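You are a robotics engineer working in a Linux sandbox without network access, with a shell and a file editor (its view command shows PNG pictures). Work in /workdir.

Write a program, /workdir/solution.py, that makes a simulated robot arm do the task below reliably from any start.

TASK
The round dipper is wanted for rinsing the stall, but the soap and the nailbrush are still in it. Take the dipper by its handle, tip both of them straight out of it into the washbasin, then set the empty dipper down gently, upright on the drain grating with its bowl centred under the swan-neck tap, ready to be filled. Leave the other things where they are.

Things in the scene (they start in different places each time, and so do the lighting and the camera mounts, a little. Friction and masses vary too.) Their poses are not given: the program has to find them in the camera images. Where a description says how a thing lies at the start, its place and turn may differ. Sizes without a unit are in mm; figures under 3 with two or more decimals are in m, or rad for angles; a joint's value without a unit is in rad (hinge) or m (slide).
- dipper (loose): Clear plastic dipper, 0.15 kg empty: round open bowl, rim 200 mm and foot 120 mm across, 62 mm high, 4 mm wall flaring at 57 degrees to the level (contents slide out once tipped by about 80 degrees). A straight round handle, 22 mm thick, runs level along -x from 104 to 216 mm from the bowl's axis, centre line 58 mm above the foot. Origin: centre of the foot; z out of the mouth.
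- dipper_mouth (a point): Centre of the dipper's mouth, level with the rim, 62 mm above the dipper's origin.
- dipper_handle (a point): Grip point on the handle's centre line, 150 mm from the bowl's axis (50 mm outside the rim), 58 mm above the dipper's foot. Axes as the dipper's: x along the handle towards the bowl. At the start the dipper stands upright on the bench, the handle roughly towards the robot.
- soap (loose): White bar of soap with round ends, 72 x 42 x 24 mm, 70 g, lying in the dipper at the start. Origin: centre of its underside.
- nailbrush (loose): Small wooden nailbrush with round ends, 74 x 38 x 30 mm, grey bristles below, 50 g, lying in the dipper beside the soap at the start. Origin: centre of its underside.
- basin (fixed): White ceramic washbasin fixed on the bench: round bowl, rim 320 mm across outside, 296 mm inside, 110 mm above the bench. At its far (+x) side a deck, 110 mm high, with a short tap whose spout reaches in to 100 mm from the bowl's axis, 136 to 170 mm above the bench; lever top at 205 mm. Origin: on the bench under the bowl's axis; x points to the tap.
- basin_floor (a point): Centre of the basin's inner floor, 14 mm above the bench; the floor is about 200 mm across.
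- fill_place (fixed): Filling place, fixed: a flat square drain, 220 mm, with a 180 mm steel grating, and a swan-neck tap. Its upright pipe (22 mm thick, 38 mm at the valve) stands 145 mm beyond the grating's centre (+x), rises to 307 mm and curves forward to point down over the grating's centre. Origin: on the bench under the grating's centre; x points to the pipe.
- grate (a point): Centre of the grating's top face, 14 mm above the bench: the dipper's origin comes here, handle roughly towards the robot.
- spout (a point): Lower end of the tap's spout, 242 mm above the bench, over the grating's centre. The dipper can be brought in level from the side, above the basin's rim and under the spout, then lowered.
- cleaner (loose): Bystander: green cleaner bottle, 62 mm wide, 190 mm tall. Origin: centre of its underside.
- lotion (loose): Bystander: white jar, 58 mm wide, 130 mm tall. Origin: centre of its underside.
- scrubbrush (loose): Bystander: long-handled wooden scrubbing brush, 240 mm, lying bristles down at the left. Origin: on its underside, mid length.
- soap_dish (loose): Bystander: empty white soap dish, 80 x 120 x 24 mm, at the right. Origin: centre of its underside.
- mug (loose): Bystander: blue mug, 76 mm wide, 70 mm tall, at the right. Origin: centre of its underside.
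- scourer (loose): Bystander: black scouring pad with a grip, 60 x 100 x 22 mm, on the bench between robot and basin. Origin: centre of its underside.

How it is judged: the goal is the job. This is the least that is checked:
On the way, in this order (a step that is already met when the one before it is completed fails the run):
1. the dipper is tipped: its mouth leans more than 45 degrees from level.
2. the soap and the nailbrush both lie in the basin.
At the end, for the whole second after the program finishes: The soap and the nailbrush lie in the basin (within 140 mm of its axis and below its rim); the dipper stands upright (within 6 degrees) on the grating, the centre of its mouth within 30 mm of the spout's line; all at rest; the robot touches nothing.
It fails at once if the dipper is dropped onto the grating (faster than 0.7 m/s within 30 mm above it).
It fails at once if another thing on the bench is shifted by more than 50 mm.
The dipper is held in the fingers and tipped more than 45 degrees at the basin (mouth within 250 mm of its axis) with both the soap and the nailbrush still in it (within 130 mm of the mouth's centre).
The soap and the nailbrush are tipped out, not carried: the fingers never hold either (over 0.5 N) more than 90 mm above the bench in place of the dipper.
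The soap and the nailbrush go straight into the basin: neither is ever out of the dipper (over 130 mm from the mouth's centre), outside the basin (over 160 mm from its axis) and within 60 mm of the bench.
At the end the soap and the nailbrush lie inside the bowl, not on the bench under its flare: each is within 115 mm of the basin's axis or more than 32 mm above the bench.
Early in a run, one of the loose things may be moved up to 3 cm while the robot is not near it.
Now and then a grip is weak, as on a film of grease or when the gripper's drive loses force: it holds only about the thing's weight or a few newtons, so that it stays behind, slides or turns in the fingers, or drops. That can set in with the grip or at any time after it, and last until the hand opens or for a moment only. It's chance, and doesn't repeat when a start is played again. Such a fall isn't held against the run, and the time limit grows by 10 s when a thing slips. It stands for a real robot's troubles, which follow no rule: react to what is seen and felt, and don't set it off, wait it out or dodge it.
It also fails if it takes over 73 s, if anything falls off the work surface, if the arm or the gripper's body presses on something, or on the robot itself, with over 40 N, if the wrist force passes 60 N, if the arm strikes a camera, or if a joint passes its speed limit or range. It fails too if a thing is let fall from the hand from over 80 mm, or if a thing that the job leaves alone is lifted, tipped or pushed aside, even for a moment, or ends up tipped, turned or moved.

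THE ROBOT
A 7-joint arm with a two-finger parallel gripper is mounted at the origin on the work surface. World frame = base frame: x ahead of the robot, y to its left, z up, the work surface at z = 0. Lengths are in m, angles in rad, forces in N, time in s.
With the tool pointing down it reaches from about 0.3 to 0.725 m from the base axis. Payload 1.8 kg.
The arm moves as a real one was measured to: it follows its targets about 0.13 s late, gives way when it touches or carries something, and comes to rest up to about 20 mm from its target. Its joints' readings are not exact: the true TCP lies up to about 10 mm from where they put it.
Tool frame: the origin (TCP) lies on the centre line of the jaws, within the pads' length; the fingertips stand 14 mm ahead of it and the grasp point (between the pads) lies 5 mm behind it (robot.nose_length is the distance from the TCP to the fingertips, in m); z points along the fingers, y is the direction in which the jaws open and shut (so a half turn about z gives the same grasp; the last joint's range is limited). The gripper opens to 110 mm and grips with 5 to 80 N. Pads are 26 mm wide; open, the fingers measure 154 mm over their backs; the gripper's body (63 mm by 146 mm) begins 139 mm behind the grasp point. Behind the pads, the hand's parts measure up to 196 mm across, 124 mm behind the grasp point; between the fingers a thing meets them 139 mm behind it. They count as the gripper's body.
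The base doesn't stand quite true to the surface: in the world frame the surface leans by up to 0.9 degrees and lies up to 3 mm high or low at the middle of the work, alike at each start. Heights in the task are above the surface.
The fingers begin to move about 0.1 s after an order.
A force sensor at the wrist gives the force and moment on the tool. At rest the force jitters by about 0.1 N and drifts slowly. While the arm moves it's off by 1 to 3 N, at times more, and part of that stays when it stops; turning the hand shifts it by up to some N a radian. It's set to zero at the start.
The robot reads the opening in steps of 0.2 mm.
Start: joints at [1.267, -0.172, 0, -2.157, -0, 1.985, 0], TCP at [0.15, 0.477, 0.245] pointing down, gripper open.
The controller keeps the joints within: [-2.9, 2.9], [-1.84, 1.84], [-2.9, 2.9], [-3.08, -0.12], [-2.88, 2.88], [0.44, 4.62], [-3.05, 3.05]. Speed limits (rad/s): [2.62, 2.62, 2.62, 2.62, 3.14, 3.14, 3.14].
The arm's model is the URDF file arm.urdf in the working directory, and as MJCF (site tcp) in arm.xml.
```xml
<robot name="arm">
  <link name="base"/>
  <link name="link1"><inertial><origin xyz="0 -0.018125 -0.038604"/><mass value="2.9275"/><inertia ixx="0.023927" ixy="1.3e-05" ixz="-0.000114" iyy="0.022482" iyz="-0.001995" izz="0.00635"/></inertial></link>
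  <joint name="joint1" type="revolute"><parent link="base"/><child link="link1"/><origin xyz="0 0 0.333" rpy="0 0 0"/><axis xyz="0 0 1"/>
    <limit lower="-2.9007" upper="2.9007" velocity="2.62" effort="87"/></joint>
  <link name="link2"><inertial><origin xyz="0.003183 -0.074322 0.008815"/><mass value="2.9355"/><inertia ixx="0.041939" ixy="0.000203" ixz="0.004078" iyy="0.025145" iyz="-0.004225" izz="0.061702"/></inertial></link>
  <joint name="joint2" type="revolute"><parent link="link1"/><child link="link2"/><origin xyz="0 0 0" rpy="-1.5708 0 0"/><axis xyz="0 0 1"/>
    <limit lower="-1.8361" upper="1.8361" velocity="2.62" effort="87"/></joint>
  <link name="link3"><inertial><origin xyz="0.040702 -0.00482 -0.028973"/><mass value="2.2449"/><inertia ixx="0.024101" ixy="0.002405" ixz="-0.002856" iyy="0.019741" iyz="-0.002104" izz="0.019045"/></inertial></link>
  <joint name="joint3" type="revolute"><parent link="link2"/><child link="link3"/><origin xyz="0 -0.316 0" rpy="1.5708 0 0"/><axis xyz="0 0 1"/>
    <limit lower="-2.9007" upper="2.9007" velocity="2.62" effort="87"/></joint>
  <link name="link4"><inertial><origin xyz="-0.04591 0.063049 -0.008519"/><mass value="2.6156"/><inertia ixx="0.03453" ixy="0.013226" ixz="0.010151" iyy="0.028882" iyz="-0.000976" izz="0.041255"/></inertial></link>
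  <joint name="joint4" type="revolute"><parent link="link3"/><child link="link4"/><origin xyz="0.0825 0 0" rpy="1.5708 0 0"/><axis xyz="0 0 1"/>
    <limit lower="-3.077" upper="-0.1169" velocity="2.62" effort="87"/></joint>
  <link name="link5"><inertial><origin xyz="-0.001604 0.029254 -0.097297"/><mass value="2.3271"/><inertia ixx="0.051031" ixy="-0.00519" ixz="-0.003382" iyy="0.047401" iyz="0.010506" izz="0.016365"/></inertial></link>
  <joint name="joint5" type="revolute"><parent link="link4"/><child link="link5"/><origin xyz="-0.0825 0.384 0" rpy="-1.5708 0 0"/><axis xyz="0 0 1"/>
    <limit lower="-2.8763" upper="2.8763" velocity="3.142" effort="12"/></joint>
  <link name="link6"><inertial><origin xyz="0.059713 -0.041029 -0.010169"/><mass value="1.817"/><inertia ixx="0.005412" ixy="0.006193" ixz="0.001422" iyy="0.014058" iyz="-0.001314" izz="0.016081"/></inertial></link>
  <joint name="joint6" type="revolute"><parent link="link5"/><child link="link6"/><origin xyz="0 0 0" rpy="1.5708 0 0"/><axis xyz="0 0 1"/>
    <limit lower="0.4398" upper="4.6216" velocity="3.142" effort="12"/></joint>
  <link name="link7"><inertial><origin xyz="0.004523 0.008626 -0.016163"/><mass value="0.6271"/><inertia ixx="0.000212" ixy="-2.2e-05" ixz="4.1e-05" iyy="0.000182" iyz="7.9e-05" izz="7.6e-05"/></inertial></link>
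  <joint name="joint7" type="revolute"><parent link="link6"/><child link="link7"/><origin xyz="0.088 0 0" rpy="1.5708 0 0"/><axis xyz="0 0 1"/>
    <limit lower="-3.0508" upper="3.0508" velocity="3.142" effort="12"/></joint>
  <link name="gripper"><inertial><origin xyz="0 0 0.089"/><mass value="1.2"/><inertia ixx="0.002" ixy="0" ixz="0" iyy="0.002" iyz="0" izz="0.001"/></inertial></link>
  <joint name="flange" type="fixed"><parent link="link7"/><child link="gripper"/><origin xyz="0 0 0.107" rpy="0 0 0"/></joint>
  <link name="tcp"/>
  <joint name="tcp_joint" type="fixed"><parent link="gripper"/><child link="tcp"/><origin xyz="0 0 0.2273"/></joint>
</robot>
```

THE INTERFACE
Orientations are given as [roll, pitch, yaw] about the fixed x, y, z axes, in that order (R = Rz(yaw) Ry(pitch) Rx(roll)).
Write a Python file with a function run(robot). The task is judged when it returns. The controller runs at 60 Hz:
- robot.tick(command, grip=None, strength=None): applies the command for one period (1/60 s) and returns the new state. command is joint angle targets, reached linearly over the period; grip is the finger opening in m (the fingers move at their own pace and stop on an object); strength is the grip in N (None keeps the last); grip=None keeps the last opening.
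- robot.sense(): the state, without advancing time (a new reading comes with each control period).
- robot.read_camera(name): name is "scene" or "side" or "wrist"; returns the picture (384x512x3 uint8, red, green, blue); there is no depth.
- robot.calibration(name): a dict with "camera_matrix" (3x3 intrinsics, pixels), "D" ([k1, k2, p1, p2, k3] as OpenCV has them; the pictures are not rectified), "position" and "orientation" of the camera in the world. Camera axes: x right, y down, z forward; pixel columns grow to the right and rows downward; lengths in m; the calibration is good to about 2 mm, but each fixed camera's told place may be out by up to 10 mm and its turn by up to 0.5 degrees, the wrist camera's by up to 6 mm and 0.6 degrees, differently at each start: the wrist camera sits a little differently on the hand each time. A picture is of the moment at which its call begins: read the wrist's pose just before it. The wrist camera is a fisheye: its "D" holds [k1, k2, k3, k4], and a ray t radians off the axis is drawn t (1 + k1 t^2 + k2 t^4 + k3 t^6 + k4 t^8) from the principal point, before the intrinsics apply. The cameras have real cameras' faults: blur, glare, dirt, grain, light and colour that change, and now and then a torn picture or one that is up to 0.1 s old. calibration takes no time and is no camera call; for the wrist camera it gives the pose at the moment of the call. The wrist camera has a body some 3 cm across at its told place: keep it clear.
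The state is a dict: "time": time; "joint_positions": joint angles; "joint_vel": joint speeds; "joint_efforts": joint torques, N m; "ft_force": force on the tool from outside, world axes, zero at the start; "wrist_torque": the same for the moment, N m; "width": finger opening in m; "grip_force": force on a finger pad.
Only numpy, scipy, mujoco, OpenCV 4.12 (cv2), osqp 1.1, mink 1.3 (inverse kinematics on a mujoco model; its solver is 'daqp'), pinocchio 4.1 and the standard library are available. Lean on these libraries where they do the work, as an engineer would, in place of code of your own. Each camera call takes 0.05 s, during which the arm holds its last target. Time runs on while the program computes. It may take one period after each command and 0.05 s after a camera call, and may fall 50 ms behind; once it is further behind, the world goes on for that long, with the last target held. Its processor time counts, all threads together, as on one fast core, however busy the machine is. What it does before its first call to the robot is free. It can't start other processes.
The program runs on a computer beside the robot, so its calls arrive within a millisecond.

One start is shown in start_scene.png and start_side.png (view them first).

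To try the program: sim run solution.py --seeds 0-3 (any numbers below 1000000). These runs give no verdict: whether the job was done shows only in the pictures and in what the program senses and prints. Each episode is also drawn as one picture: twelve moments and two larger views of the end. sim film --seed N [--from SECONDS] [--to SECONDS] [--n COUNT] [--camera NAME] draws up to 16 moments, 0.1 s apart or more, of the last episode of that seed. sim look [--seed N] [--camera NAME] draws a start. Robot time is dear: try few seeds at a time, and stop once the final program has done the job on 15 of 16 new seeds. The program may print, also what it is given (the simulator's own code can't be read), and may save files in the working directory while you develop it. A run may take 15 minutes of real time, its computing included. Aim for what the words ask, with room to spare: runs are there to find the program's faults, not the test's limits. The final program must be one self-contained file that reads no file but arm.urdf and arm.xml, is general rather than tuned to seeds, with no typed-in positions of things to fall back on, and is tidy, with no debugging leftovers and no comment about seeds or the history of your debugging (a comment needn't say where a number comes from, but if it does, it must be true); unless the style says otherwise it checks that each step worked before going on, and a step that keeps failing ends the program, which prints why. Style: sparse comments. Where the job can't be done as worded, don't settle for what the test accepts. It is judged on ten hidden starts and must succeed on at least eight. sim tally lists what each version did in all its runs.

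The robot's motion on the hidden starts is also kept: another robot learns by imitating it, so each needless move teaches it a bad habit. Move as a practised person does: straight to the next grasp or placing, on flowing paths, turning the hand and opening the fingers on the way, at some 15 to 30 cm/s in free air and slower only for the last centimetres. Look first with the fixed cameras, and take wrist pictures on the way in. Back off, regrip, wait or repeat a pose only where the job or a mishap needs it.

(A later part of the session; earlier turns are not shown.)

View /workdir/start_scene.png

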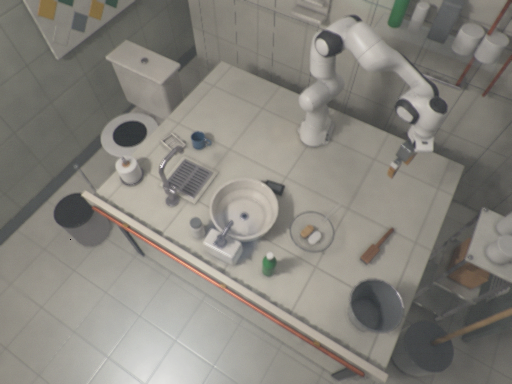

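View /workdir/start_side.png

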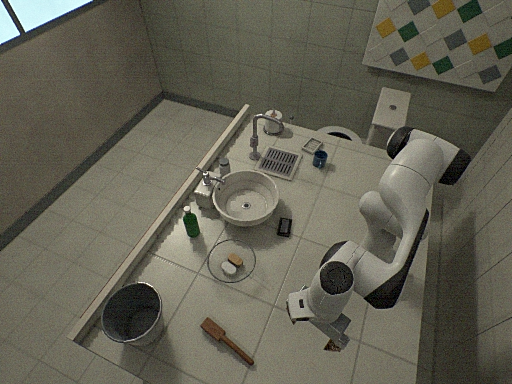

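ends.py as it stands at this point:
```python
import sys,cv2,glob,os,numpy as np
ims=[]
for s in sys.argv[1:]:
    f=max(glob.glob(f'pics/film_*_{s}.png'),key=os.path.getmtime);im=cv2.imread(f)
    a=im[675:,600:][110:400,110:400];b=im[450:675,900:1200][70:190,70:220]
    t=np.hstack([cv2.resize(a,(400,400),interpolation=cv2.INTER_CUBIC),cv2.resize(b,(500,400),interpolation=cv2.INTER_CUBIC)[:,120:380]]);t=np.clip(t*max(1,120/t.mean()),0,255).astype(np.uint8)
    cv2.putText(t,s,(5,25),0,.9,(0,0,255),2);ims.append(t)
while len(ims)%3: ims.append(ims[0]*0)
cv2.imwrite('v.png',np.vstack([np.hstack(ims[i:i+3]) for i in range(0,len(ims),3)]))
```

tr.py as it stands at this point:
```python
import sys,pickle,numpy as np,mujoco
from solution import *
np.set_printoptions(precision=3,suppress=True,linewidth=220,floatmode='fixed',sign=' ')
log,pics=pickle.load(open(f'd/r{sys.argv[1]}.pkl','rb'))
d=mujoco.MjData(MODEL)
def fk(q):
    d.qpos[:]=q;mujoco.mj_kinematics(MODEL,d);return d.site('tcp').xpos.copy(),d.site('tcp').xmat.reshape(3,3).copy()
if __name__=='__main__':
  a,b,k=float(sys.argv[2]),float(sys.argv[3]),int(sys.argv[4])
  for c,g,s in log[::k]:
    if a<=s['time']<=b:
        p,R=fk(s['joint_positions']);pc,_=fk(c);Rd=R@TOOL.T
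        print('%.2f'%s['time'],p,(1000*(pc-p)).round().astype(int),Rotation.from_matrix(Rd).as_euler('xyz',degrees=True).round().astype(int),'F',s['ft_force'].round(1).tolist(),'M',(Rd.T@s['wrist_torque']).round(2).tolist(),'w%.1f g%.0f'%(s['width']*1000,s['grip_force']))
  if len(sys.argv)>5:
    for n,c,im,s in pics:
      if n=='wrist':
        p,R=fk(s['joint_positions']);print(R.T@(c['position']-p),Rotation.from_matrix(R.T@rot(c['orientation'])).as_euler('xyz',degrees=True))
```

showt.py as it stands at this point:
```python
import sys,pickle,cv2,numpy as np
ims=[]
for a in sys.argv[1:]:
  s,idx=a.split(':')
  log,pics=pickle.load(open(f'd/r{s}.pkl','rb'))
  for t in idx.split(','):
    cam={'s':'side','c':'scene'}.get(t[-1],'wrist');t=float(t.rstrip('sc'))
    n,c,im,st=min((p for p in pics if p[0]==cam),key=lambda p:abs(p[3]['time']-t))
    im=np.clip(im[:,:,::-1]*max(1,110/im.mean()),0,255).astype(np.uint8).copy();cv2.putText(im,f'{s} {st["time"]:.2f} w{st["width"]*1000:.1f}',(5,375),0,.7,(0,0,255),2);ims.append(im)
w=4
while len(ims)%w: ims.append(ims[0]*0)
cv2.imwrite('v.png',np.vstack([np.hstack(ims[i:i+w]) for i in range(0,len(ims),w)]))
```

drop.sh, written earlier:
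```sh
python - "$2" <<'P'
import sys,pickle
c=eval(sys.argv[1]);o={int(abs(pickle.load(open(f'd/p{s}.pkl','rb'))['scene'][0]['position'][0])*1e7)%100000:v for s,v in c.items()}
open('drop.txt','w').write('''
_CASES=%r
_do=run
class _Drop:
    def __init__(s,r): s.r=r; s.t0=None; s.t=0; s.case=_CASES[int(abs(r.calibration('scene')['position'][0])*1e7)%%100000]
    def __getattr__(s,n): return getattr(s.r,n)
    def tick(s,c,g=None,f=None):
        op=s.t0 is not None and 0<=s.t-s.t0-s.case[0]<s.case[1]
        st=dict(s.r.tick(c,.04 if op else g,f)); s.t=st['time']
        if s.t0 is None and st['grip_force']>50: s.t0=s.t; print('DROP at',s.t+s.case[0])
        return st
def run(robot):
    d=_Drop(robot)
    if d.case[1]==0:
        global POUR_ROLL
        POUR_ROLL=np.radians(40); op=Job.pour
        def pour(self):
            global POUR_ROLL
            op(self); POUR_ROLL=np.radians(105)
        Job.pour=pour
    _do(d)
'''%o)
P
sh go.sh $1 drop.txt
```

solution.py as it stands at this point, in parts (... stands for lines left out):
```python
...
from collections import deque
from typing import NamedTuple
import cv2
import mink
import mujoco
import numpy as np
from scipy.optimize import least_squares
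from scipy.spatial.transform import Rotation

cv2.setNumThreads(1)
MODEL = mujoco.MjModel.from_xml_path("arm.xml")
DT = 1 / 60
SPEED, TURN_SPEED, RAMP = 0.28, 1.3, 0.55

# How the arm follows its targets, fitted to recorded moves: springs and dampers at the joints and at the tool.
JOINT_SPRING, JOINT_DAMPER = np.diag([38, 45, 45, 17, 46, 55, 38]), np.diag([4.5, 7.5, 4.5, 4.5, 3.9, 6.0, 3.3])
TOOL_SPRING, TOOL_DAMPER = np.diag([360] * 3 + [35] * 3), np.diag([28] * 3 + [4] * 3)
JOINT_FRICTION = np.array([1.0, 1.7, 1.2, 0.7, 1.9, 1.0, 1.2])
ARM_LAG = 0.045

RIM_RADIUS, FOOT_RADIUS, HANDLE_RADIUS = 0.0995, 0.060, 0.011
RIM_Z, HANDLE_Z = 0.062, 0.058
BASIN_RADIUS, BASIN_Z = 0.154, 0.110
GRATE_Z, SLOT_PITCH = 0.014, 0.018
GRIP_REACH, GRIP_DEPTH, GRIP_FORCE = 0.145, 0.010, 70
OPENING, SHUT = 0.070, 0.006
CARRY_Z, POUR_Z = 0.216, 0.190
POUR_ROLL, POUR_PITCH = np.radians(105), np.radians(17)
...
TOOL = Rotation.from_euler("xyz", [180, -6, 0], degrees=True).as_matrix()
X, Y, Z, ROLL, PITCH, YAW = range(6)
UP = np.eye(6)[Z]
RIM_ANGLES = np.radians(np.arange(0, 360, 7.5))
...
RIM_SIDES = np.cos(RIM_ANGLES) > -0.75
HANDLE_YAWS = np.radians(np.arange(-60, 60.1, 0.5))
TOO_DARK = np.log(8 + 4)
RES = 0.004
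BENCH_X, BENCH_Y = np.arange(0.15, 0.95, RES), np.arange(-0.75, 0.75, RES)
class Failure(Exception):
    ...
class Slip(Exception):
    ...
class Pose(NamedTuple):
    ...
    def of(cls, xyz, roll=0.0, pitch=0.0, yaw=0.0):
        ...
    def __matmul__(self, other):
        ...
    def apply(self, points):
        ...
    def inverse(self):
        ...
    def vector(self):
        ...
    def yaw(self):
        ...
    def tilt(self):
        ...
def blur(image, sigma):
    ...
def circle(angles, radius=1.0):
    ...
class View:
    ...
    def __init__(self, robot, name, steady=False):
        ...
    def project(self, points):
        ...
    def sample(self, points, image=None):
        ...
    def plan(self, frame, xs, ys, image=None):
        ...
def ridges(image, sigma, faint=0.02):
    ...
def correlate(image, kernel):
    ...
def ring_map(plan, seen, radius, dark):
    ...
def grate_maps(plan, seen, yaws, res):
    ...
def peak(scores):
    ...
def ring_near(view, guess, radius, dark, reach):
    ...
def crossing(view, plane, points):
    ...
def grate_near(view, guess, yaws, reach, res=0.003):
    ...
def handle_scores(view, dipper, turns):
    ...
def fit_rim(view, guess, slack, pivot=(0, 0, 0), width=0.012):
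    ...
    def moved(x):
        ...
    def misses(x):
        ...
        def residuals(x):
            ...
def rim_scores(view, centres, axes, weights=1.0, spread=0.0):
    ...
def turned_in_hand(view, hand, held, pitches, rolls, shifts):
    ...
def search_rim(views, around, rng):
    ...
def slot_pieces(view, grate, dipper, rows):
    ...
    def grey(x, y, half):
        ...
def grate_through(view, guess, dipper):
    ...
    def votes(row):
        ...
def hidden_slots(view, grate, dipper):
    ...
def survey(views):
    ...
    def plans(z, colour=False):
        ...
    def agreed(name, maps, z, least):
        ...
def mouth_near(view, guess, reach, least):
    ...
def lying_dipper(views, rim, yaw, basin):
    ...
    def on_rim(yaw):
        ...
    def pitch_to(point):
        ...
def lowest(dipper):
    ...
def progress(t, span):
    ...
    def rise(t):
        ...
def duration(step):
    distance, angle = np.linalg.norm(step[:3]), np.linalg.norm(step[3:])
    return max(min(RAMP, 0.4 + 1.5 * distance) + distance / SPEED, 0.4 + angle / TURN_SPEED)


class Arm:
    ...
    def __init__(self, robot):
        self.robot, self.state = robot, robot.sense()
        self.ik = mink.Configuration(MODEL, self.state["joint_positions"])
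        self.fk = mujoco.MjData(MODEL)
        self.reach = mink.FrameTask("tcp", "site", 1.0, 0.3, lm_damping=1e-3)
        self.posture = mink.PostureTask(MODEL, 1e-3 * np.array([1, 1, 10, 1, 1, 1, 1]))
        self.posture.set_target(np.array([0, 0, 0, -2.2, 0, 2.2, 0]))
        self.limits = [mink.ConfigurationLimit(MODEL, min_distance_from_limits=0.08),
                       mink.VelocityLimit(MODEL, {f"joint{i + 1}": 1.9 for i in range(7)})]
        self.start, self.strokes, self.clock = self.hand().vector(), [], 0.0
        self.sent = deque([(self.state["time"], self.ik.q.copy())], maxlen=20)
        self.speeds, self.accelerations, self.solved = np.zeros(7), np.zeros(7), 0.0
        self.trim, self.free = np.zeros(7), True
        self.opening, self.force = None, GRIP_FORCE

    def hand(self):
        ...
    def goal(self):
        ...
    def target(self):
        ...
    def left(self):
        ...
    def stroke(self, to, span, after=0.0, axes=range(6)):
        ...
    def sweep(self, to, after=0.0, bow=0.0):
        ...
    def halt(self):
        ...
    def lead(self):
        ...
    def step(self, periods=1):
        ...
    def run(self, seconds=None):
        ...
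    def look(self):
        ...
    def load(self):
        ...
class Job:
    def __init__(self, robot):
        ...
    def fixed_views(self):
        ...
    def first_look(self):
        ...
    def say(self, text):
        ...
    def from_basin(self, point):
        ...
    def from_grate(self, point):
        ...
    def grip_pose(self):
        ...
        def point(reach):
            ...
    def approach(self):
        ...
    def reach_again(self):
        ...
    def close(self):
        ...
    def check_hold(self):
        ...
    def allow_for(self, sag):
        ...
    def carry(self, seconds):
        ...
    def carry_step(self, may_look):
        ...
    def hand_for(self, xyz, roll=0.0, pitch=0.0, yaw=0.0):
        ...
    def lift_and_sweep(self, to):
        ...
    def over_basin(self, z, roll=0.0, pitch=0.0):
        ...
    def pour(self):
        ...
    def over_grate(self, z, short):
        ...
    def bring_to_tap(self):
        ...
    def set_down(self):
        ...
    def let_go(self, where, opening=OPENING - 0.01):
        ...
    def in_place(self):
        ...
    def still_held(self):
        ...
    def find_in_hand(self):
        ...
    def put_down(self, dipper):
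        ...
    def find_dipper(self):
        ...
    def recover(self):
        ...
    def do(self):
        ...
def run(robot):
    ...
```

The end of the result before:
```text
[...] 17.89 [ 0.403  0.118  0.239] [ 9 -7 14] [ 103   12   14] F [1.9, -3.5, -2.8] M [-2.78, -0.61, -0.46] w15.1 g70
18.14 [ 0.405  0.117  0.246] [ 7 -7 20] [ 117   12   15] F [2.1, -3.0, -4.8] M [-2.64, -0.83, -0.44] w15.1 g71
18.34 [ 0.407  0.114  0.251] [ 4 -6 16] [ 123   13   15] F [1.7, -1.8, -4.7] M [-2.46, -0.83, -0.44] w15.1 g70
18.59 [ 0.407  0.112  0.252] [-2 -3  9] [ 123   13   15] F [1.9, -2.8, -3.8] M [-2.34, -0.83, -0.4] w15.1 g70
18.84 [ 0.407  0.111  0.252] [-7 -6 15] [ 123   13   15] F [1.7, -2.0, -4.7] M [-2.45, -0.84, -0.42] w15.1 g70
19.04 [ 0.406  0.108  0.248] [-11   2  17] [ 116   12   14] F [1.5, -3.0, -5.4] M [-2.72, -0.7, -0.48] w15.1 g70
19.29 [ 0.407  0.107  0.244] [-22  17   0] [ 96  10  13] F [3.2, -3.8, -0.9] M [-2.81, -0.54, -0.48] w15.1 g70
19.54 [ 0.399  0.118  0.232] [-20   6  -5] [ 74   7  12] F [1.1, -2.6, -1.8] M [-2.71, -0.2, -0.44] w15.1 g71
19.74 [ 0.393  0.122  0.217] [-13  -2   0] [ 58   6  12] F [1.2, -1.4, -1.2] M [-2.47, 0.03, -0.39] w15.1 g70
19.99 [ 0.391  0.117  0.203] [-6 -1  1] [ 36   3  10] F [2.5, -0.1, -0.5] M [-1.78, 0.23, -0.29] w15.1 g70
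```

```bash
cd /workdir && python - <<'P'
s=open('solution.py').read()
def rep(a,b):
    global s
    assert s.count(a)==1,a
    s=s.replace(a,b)
rep("""SPEED, TURN_SPEED, RAMP = 0.28, 1.3, 0.55
""","""SPEED, TURN_SPEED, RAMP = 0.28, 1.3, 0.55
JOINT_SPEEDS = [1.4, 1.5, 0.4, 1.5, 1.9, 1.6, 2.0]
""")
rep("""{f"joint{i + 1}": 1.9 for i in range(7)}""","""{f"joint{i}": v for i, v in enumerate(JOINT_SPEEDS, 1)}""")
rep("distance, angle = np.linalg.norm(step[:3]), np.linalg.norm(step[3:])","distance, angle = np.linalg.norm(step[:3]), abs(step[3:]).sum()")
open('solution.py','w').write(s)
P
sh drop.sh 14,15 "{14:(5.6,0.35),15:(7.6,0.35)}"; python ends.py 11 12 13 14 15
```

View /workdir/v.png

```text
seed 14: ran (24.38 s, 0.88 s of it while the program computed)
  peaks (forces smoothed over 0.04 s; joint_speed as a share of its limit): {'wrist_N': 6.61, 'joint_speed': 0.6}
  printed:
    DROP at 8.8083
      5.9 s  the dipper has turned in the fingers
      6.2 s  allowing for a sag of 18 degrees in the fingers
      9.0 s  the fingers have lost their force
     14.6 s  allowing for a sag of 10 degrees in the fingers
     23.0 s  done: the dipper stands 10 mm from the grating's centre
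    saved 60216
seed 15: ran (17.5 s, 0.17 s of it while the program computed)
  peaks (forces smoothed over 0.04 s; joint_speed as a share of its limit): {'wrist_N': 4.94, 'joint_speed': 0.43}
  printed:
    DROP at 11.0167
     10.7 s  allowing for a sag of -5 degrees in the fingers
     11.2 s  the fingers have lost their force
     13.7 s  the fingers have lost their force
     16.2 s  done: the dipper stands 4 mm from the grating's centre
    saved 90557
seed 14 drawn, picture: /workdir/pics/film_66_14.png
seed 15 drawn, picture: /workdir/pics/film_66_15.png
2 run
```

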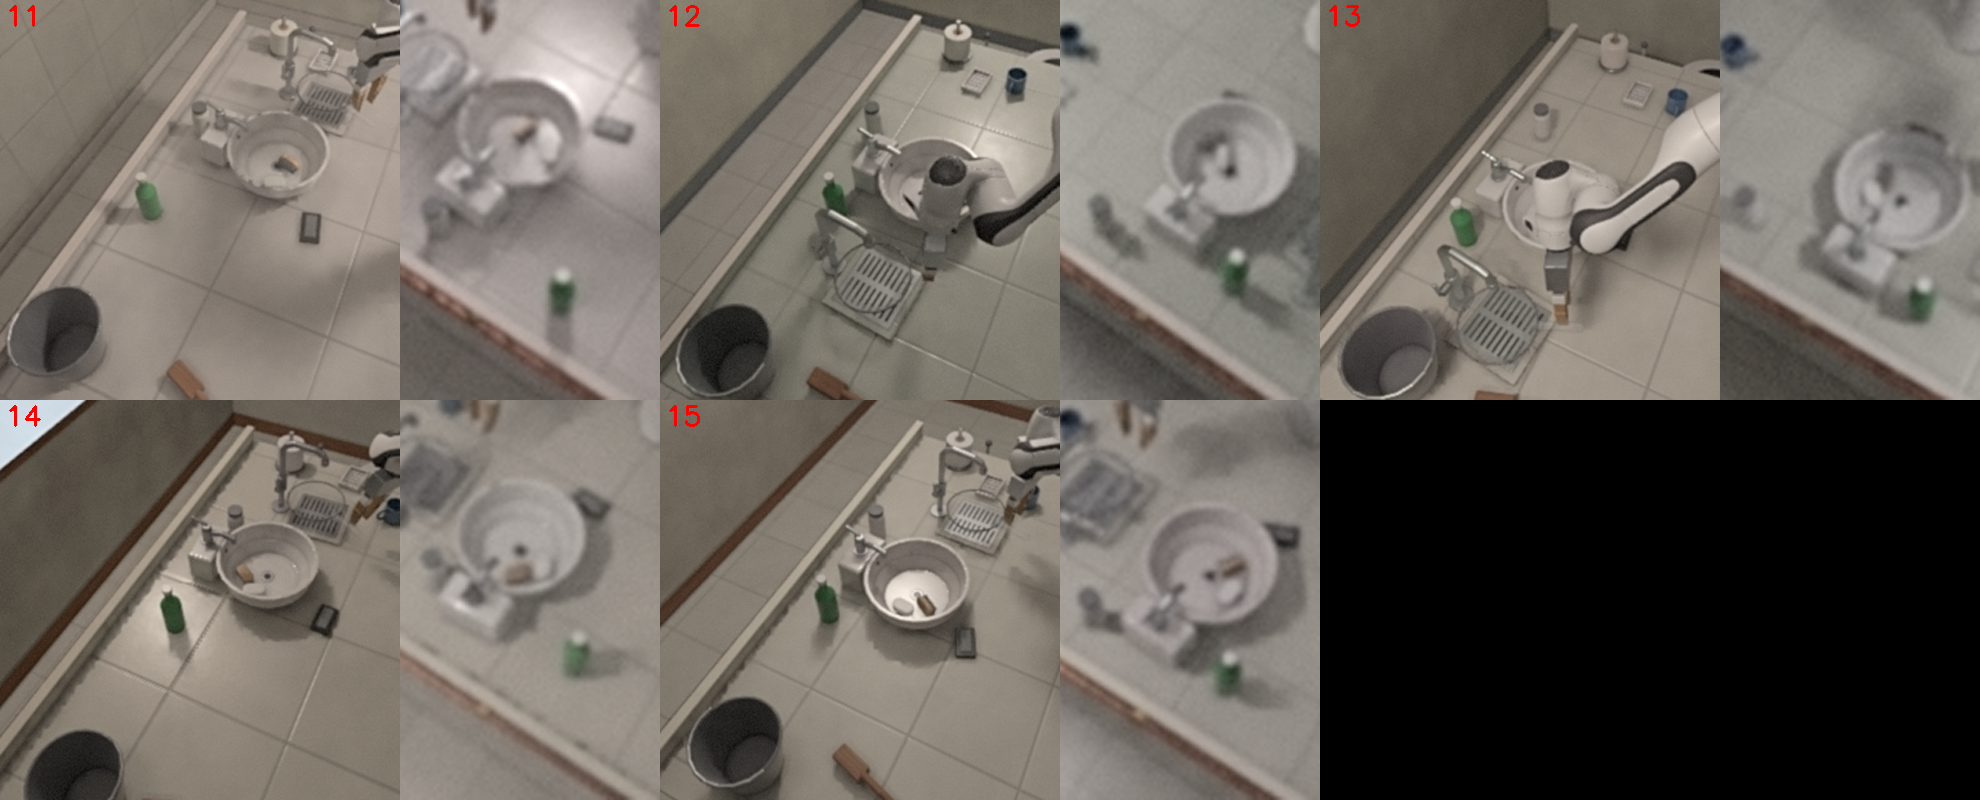

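```bash
cd /workdir && python tr.py 14 3.0 6.3 4 | cut -c1-140; echo; python tr.py 15 8.5 14.5 6 | cut -c1-140; python showt.py 15:3.5,5,9.5,10.3,10.6,11.1,13,13.9
```

View /workdir/v.png

```text
3.04 [ 0.388  0.446  0.052] [ 2  0  7] [ 0  0  0] F [-0.2, 0.2, -0.2] M [0.06, 0.19, 0.02] w70.1 g0
3.11 [ 0.388  0.446  0.052] [ 1  1  7] [ 0  0  0] F [0.0, 0.3, -0.2] M [0.07, 0.17, -0.01] w55.7 g0
3.17 [ 0.388  0.446  0.052] [ 1  1  7] [ 0  0  0] F [-0.1, 0.4, 0.1] M [0.05, 0.19, 0.01] w31.1 g0
3.24 [ 0.388  0.446  0.052] [ 1  1  7] [ 0  0  0] F [-0.6, 0.3, 0.5] M [0.07, 0.24, -0.03] w18.1 g70
3.36 [ 0.388  0.446  0.052] [ 1  1  7] [ 0  0  0] F [-0.3, 0.5, 0.4] M [0.02, 0.24, -0.02] w18.1 g70
3.42 [ 0.388  0.446  0.052] [  0   0  14] [ 0  0  0] F [-0.0, 0.6, -0.9] M [0.09, 0.2, 0.01] w18.1 g70
3.49 [ 0.388  0.446  0.052] [-2 -2 23] [ 0  0  0] F [-0.0, -0.1, -2.1] M [-0.04, 0.31, -0.05] w18.1 g70
3.56 [ 0.389  0.446  0.054] [-3 -2 32] [ 0  0  0] F [0.5, 0.6, -3.1] M [0.05, 0.31, -0.01] w18.1 g70
3.62 [ 0.389  0.446  0.059] [-4 -2 43] [ 0  0  0] F [-0.1, 0.9, -4.7] M [0.18, 0.63, 0.04] w18.1 g70
3.74 [ 0.388  0.443  0.073] [-4  1 54] [ 0  0 -1] F [0.2, 0.1, -5.6] M [0.08, 0.84, -0.0] w18.1 g70
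3.81 [ 0.388  0.441  0.086] [-4  4 57] [ 0  0 -1] F [1.0, 0.5, -5.5] M [0.05, 0.8, -0.01] w18.1 g70
3.88 [ 0.388  0.440  0.102] [-4  5 55] [-1  0 -1] F [0.3, 1.0, -4.5] M [0.03, 0.76, -0.02] w18.1 g70
3.94 [ 0.389  0.440  0.120] [-5  6 50] [-1  0 -1] F [0.5, 1.1, -3.5] M [0.05, 0.68, -0.02] w18.1 g70
4.06 [ 0.389  0.441  0.152] [-4  4 43] [ 0  0 -1] F [0.8, 0.6, -2.8] M [0.16, 0.63, 0.02] w18.1 g70
4.12 [ 0.389  0.441  0.168] [-6 -5 37] [ 0  0 -1] F [-0.8, 0.8, -2.2] M [0.18, 0.63, 0.03] w18.1 g70
4.19 [ 0.389  0.439  0.182] [ -8 -18  29] [ 0  0 -1] F [-0.5, 1.3, -2.5] M [0.27, 0.63, 0.06] w18.1 g70
4.26 [ 0.388  0.435  0.192] [-12 -31  21] [ 0  0 -1] F [-1.2, 3.0, -2.0] M [0.34, 0.67, 0.05] w18.1 g70
4.33 [ 0.387  0.428  0.200] [-14 -45  14] [ 0  0 -1] F [0.1, 2.7, -2.1] M [0.4, 0.67, 0.09] w18.1 g70
4.44 [ 0.386  0.404  0.206] [-14 -50   4] [ 0  0 -1] F [0.1, 4.0, -2.5] M [0.44, 0.7, 0.07] w18.1 g70
4.51 [ 0.384  0.385  0.205] [-13 -48   5] [ 0  0 -2] F [-0.0, 1.6, -1.7] M [0.26, 0.67, 0.04] w18.1 g70
4.58 [ 0.383  0.363  0.203] [-12 -42   8] [ 0  0 -2] F [0.9, 1.0, -2.8] M [0.07, 0.69, -0.0] w18.1 g70
4.64 [ 0.382  0.342  0.201] [-11 -37  10] [ 0  0 -2] F [0.1, 0.3, -4.5] M [-0.02, 0.69, -0.03] w18.1 g70
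4.76 [ 0.379  0.307  0.200] [ -7 -33  14] [-1  0 -3] F [0.4, -0.1, -3.2] M [-0.1, 0.69, -0.05] w18.1 g70
4.83 [ 0.378  0.290  0.200] [ -8 -33  13] [ 0  1 -3] F [-0.8, 0.9, -4.2] M [0.08, 0.69, -0.01] w18.1 g70
4.89 [ 0.377  0.273  0.201] [ -6 -33  13] [ 0  1 -3] F [-1.3, 1.7, -2.9] M [0.07, 0.73, -0.01] w18.1 g70
4.96 [ 0.376  0.255  0.201] [ -5 -33  13] [ 0  1 -3] F [-1.0, 0.5, -4.0] M [0.07, 0.71, 0.0] w18.1 g70
5.03 [ 0.377  0.238  0.202] [ -5 -39  12] [ 0  1 -4] F [-1.8, 0.4, -4.3] M [0.07, 0.71, -0.02] w18.1 g70
5.14 [ 0.378  0.208  0.204] [ -3 -35  12] [ 0  0 -4] F [-0.1, 0.7, -3.1] M [0.01, 0.83, -0.04] w18.1 g70
5.21 [ 0.379  0.191  0.204] [ -3 -36  11] [ 0  0 -4] F [-0.6, 1.1, -2.3] M [0.13, 0.7, 0.01] w18.1 g70
5.28 [ 0.381  0.172  0.204] [ -4 -36  11] [ 0  0 -5] F [-0.3, 0.2, -3.6] M [0.07, 0.66, -0.0] w18.1 g70
5.34 [ 0.382  0.153  0.204] [ -4 -36  11] [ 0  0 -5] F [0.1, 0.3, -3.6] M [0.04, 0.63, -0.01] w18.1 g70
5.46 [ 0.384  0.119  0.204] [  0 -32  11] [ 0  0 -5] F [-0.6, -0.3, -3.4] M [-0.09, 0.63, -0.05] w18.1 g70
5.53 [ 0.385  0.101  0.203] [ -1 -35  11] [ 0  0 -6] F [-0.1, 1.5, -3.1] M [0.13, 0.73, 0.01] w18.1 g70
5.59 [ 0.386  0.083  0.203] [  0 -35  11] [ 0  0 -6] F [0.7, 0.2, -3.5] M [0.06, 0.7, 0.0] w18.1 g70
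5.66 [ 0.387  0.064  0.203] [  1 -35  11] [ 0  0 -6] F [-0.5, 0.6, -3.9] M [0.04, 0.65, -0.02] w18.1 g70
5.78 [ 0.391  0.030  0.205] [  3 -34   9] [ 0  0 -6] F [0.1, -0.2, -1.0] M [0.23, 0.13, 0.19] w15.6 g70
5.84 [ 0.392  0.013  0.205] [ 10 -40   7] [ 0  0 -7] F [0.1, 0.4, -1.6] M [0.17, 0.26, 0.01] w15.4 g70
6.01 [ 0.392 -0.033  0.204] [  5  13  10] [ 0  0 -7] F [-1.4, -5.5, -2.9] M [-0.83, 0.69, -0.15] w15.4 g70
6.08 [ 0.391 -0.042  0.203] [  5  25  12] [-1  1 -7] F [-0.4, -5.1, -3.4] M [-0.86, 0.59, -0.19] w15.4 g70
6.19 [ 0.391 -0.036  0.203] [  6  11  12] [-1  1 -6] F [1.3, 1.1, -3.3] M [0.13, 0.55, 0.03] w15.4 g70

8.58 [ 0.406 -0.020  0.238] [-19 -15  -7] [-73  11  -9] F [0.8, -0.7, -0.9] M [2.64, -0.47, 0.44] w18.1 g70
8.68 [ 0.404 -0.023  0.234] [-19  -7  -7] [-65  10  -9] F [0.9, -1.0, -0.7] M [2.56, -0.32, 0.4] w18.1 g70
8.78 [ 0.401 -0.025  0.226] [-17  -3  -6] [-57   9  -9] F [0.9, -1.4, -1.5] M [2.43, -0.2, 0.37] w18.1 g70
8.93 [ 0.397 -0.026  0.216] [-16   3  -6] [-45   8  -9] F [0.9, -1.6, -1.4] M [1.98, -0.07, 0.3] w18.1 g70
9.03 [ 0.395 -0.024  0.209] [-11   1   0] [-36   7  -9] F [1.4, -1.0, -1.5] M [1.87, 0.1, 0.26] w18.1 g70
9.13 [ 0.394 -0.021  0.204] [-7  1  2] [-28   5  -9] F [0.5, -0.7, -1.4] M [1.47, 0.15, 0.21] w18.1 g70
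9.23 [ 0.394 -0.019  0.201] [-3  4  4] [-19   4  -9] F [0.5, -1.7, -0.5] M [1.04, 0.22, 0.12] w18.1 g70
9.38 [ 0.393 -0.018  0.199] [ 0  0  3] [-8  3 -9] F [-0.4, -1.2, -0.6] M [0.6, 0.31, 0.06] w18.1 g70
9.48 [ 0.390 -0.021  0.197] [  0 -12   7] [-3  2 -9] F [0.1, -0.8, -1.4] M [0.45, 0.4, 0.02] w18.1 g70
9.58 [ 0.387 -0.033  0.197] [ -3 -30  11] [ 0  2 -9] F [-0.4, -1.4, -2.0] M [0.31, 0.42, 0.01] w18.1 g70
9.73 [ 0.382 -0.067  0.199] [ -3 -40  12] [  0   2 -11] F [1.3, 0.1, -1.2] M [0.33, 0.26, 0.0] w18.1 g70
9.83 [ 0.377 -0.096  0.199] [  4 -41  10] [  0   2 -12] F [1.5, -1.6, -2.0] M [0.13, 0.37, -0.02] w18.1 g70
9.93 [ 0.372 -0.127  0.202] [  8 -46   8] [  0   2 -13] F [0.3, -0.9, -0.8] M [0.07, 0.46, -0.05] w18.1 g70
10.08 [ 0.367 -0.170  0.205] [ 18 -41   3] [ -1   1 -15] F [0.6, -1.2, -0.7] M [0.11, 0.5, -0.04] w18.1 g70
10.18 [ 0.368 -0.197  0.207] [ 20 -43   1] [ -1   1 -16] F [-0.4, -2.6, -1.3] M [0.09, 0.48, -0.04] w18.1 g70
10.28 [ 0.370 -0.225  0.207] [ 19 -50   1] [  0   1 -17] F [-0.6, -1.7, -0.7] M [0.1, 0.45, -0.03] w18.1 g70
10.43 [ 0.376 -0.266  0.206] [ 17 -39   6] [  0   1 -19] F [1.0, -1.0, -1.4] M [0.11, 0.41, -0.04] w18.1 g70
10.53 [ 0.378 -0.291  0.205] [ 11 -29  10] [  0   1 -20] F [0.3, -2.6, -1.4] M [-0.05, 0.31, -0.07] w18.1 g70
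10.73 [ 0.380 -0.320  0.205] [ 5 -1 12] [ -1   1 -21] F [1.0, -3.0, -1.4] M [-0.11, 0.32, -0.09] w18.1 g70
10.88 [ 0.380 -0.322  0.206] [ 8  0  8] [ -1   1 -21] F [0.5, -1.5, -1.5] M [0.09, 0.44, -0.02] w18.1 g70
10.98 [ 0.381 -0.322  0.206] [ 22 -10  -5] [ -1   1 -21] F [-1.1, -0.7, -1.5] M [0.06, 0.57, -0.07] w18.1 g70
11.08 [ 0.387 -0.322  0.203] [ 24 -15 -20] [  0   2 -21] F [-1.2, -0.4, -0.1] M [0.15, 0.53, -0.04] w18.1 g70
11.23 [ 0.401 -0.325  0.190] [-18   3  22] [  0   3 -21] F [5.1, -1.8, -0.2] M [0.23, -0.5, -0.02] w36.8 g0
11.38 [ 0.398 -0.328  0.188] [-7 -1 11] [  0   4 -21] F [0.8, -2.2, -0.5] M [0.07, 0.11, -0.04] w39.9 g0
11.48 [ 0.397 -0.330  0.192] [-6  1  1] [  0   3 -21] F [0.4, -1.9, 0.9] M [0.02, 0.07, -0.03] w40.0 g0
11.58 [ 0.397 -0.330  0.192] [-5  1 -8] [  0   3 -21] F [1.1, -2.0, 1.4] M [0.05, 0.03, -0.05] w14.3 g0
11.68 [ 0.396 -0.330  0.187] [-3  0  9] [  0   3 -21] F [0.8, -2.3, -0.9] M [0.04, 0.03, -0.05] w1.8 g0
11.78 [ 0.395 -0.329  0.185] [-3  0  8] [  0   3 -21] F [1.2, -1.7, 0.3] M [0.09, 0.03, -0.04] w9.7 g0
11.88 [ 0.395 -0.329  0.185] [-3  0  7] [  0   3 -21] F [0.8, -1.9, 0.4] M [0.07, 0.06, -0.06] w45.6 g0
12.03 [ 0.395 -0.329  0.185] [-4  0  7] [  0   3 -21] F [0.6, -1.7, 0.4] M [0.09, 0.08, -0.05] w59.3 g0
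12.13 [ 0.395 -0.329  0.185] [-7  2  0] [  0   3 -21] F [0.7, -1.9, 0.8] M [0.07, 0.05, -0.05] w59.9 g0
12.23 [ 0.394 -0.329  0.182] [-11   5  -9] [  0   3 -21] F [1.2, -1.9, 1.7] M [0.09, 0.04, -0.05] w59.9 g0
12.33 [ 0.392 -0.328  0.174] [-12   8 -17] [  0   3 -21] F [-0.3, -2.2, 1.7] M [0.1, 0.02, -0.05] w59.9 g0
12.43 [ 0.388 -0.326  0.160] [-11   9 -24] [  0   2 -20] F [0.9, -2.0, 1.4] M [0.06, 0.06, -0.04] w59.9 g0
12.53 [ 0.383 -0.321  0.143] [ -8   8 -25] [  0   2 -19] F [1.1, -2.1, 0.8] M [0.07, 0.11, -0.05] w59.9 g0
12.63 [ 0.379 -0.316  0.125] [ -5   5 -24] [  0   1 -17] F [0.3, -1.4, 0.4] M [0.09, 0.19, -0.04] w59.9 g0
12.73 [ 0.375 -0.311  0.107] [ -2   3 -21] [  0   1 -16] F [1.4, -0.6, 0.5] M [0.11, 0.19, -0.03] w59.9 g0
12.83 [ 0.372 -0.307  0.092] [  1   1 -13] [  0   0 -15] F [0.4, -0.7, -0.6] M [0.11, 0.24, -0.05] w59.9 g0
12.93 [ 0.370 -0.305  0.081] [ 3  0 -5] [  0   0 -14] F [1.0, -1.4, -0.9] M [0.11, 0.23, -0.06] w59.9 g0
13.03 [ 0.369 -0.304  0.074] [ 4 -1  2] [  0   0 -13] F [0.6, -1.3, -0.3] M [0.1, 0.24, -0.05] w59.9 g0
13.13 [ 0.369 -0.304  0.073] [ 3  0  6] [  0   0 -13] F [0.3, -1.2, 0.7] M [0.11, 0.27, -0.04] w59.9 g0
13.23 [ 0.369 -0.304  0.073] [ 2  0  5] [  0   0 -13] F [0.8, -1.6, 0.6] M [0.09, 0.21, -0.05] w59.9 g0
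13.33 [ 0.369 -0.304  0.073] [ 2  0  5] [  0   0 -13] F [0.6, -1.7, 0.4] M [0.09, 0.19, -0.05] w45.8 g0
13.43 [ 0.370 -0.304  0.073] [ 2  0  5] [  0   0 -13] F [0.6, -1.1, 0.2] M [0.32, 0.22, 0.09] w18.1 g69
13.58 [ 0.370 -0.303  0.073] [ 1  0  6] [  0   0 -13] F [0.4, -1.8, -0.6] M [-0.08, 0.21, -0.17] w16.3 g72
13.73 [ 0.370 -0.303  0.073] [ 1  0  4] [  0   0 -13] F [0.6, -1.6, 0.2] M [0.02, 0.18, -0.05] w20.7 g4
13.83 [ 0.370 -0.303  0.073] [ 1  0  6] [  0   0 -13] F [0.7, -1.7, 0.3] M [0.04, 0.22, -0.06] w20.7 g4
13.98 [ 0.370 -0.303  0.073] [ 5 -6  3] [  0   0 -13] F [0.4, -1.4, 0.0] M [0.06, 0.23, -0.06] w20.7 g4
14.08 [ 0.371 -0.305  0.074] [ 13 -21  -3] [  0   0 -13] F [-0.4, 0.2, 0.3] M [0.25, 0.4, -0.02] w20.7 g4
14.18 [ 0.375 -0.313  0.075] [ 19 -29  -6] [  0   0 -13] F [0.1, -0.2, -0.5] M [0.33, 0.38, 0.02] w15.6 g70
14.28 [ 0.382 -0.326  0.075] [ 18 -27  -5] [  0   0 -13] F [1.0, -0.7, 0.2] M [0.21, 0.32, 0.02] w15.1 g70
14.38 [ 0.390 -0.342  0.075] [ 11 -13  -2] [  0   0 -13] F [1.5, -1.3, 2.3] M [0.21, 0.22, 0.02] w15.1 g70
14.48 [ 0.396 -0.353  0.073] [ 2  1 -1] [  0   0 -13] F [0.6, -2.2, 2.8] M [0.13, 0.08, 0.01] w15.1 g70
```

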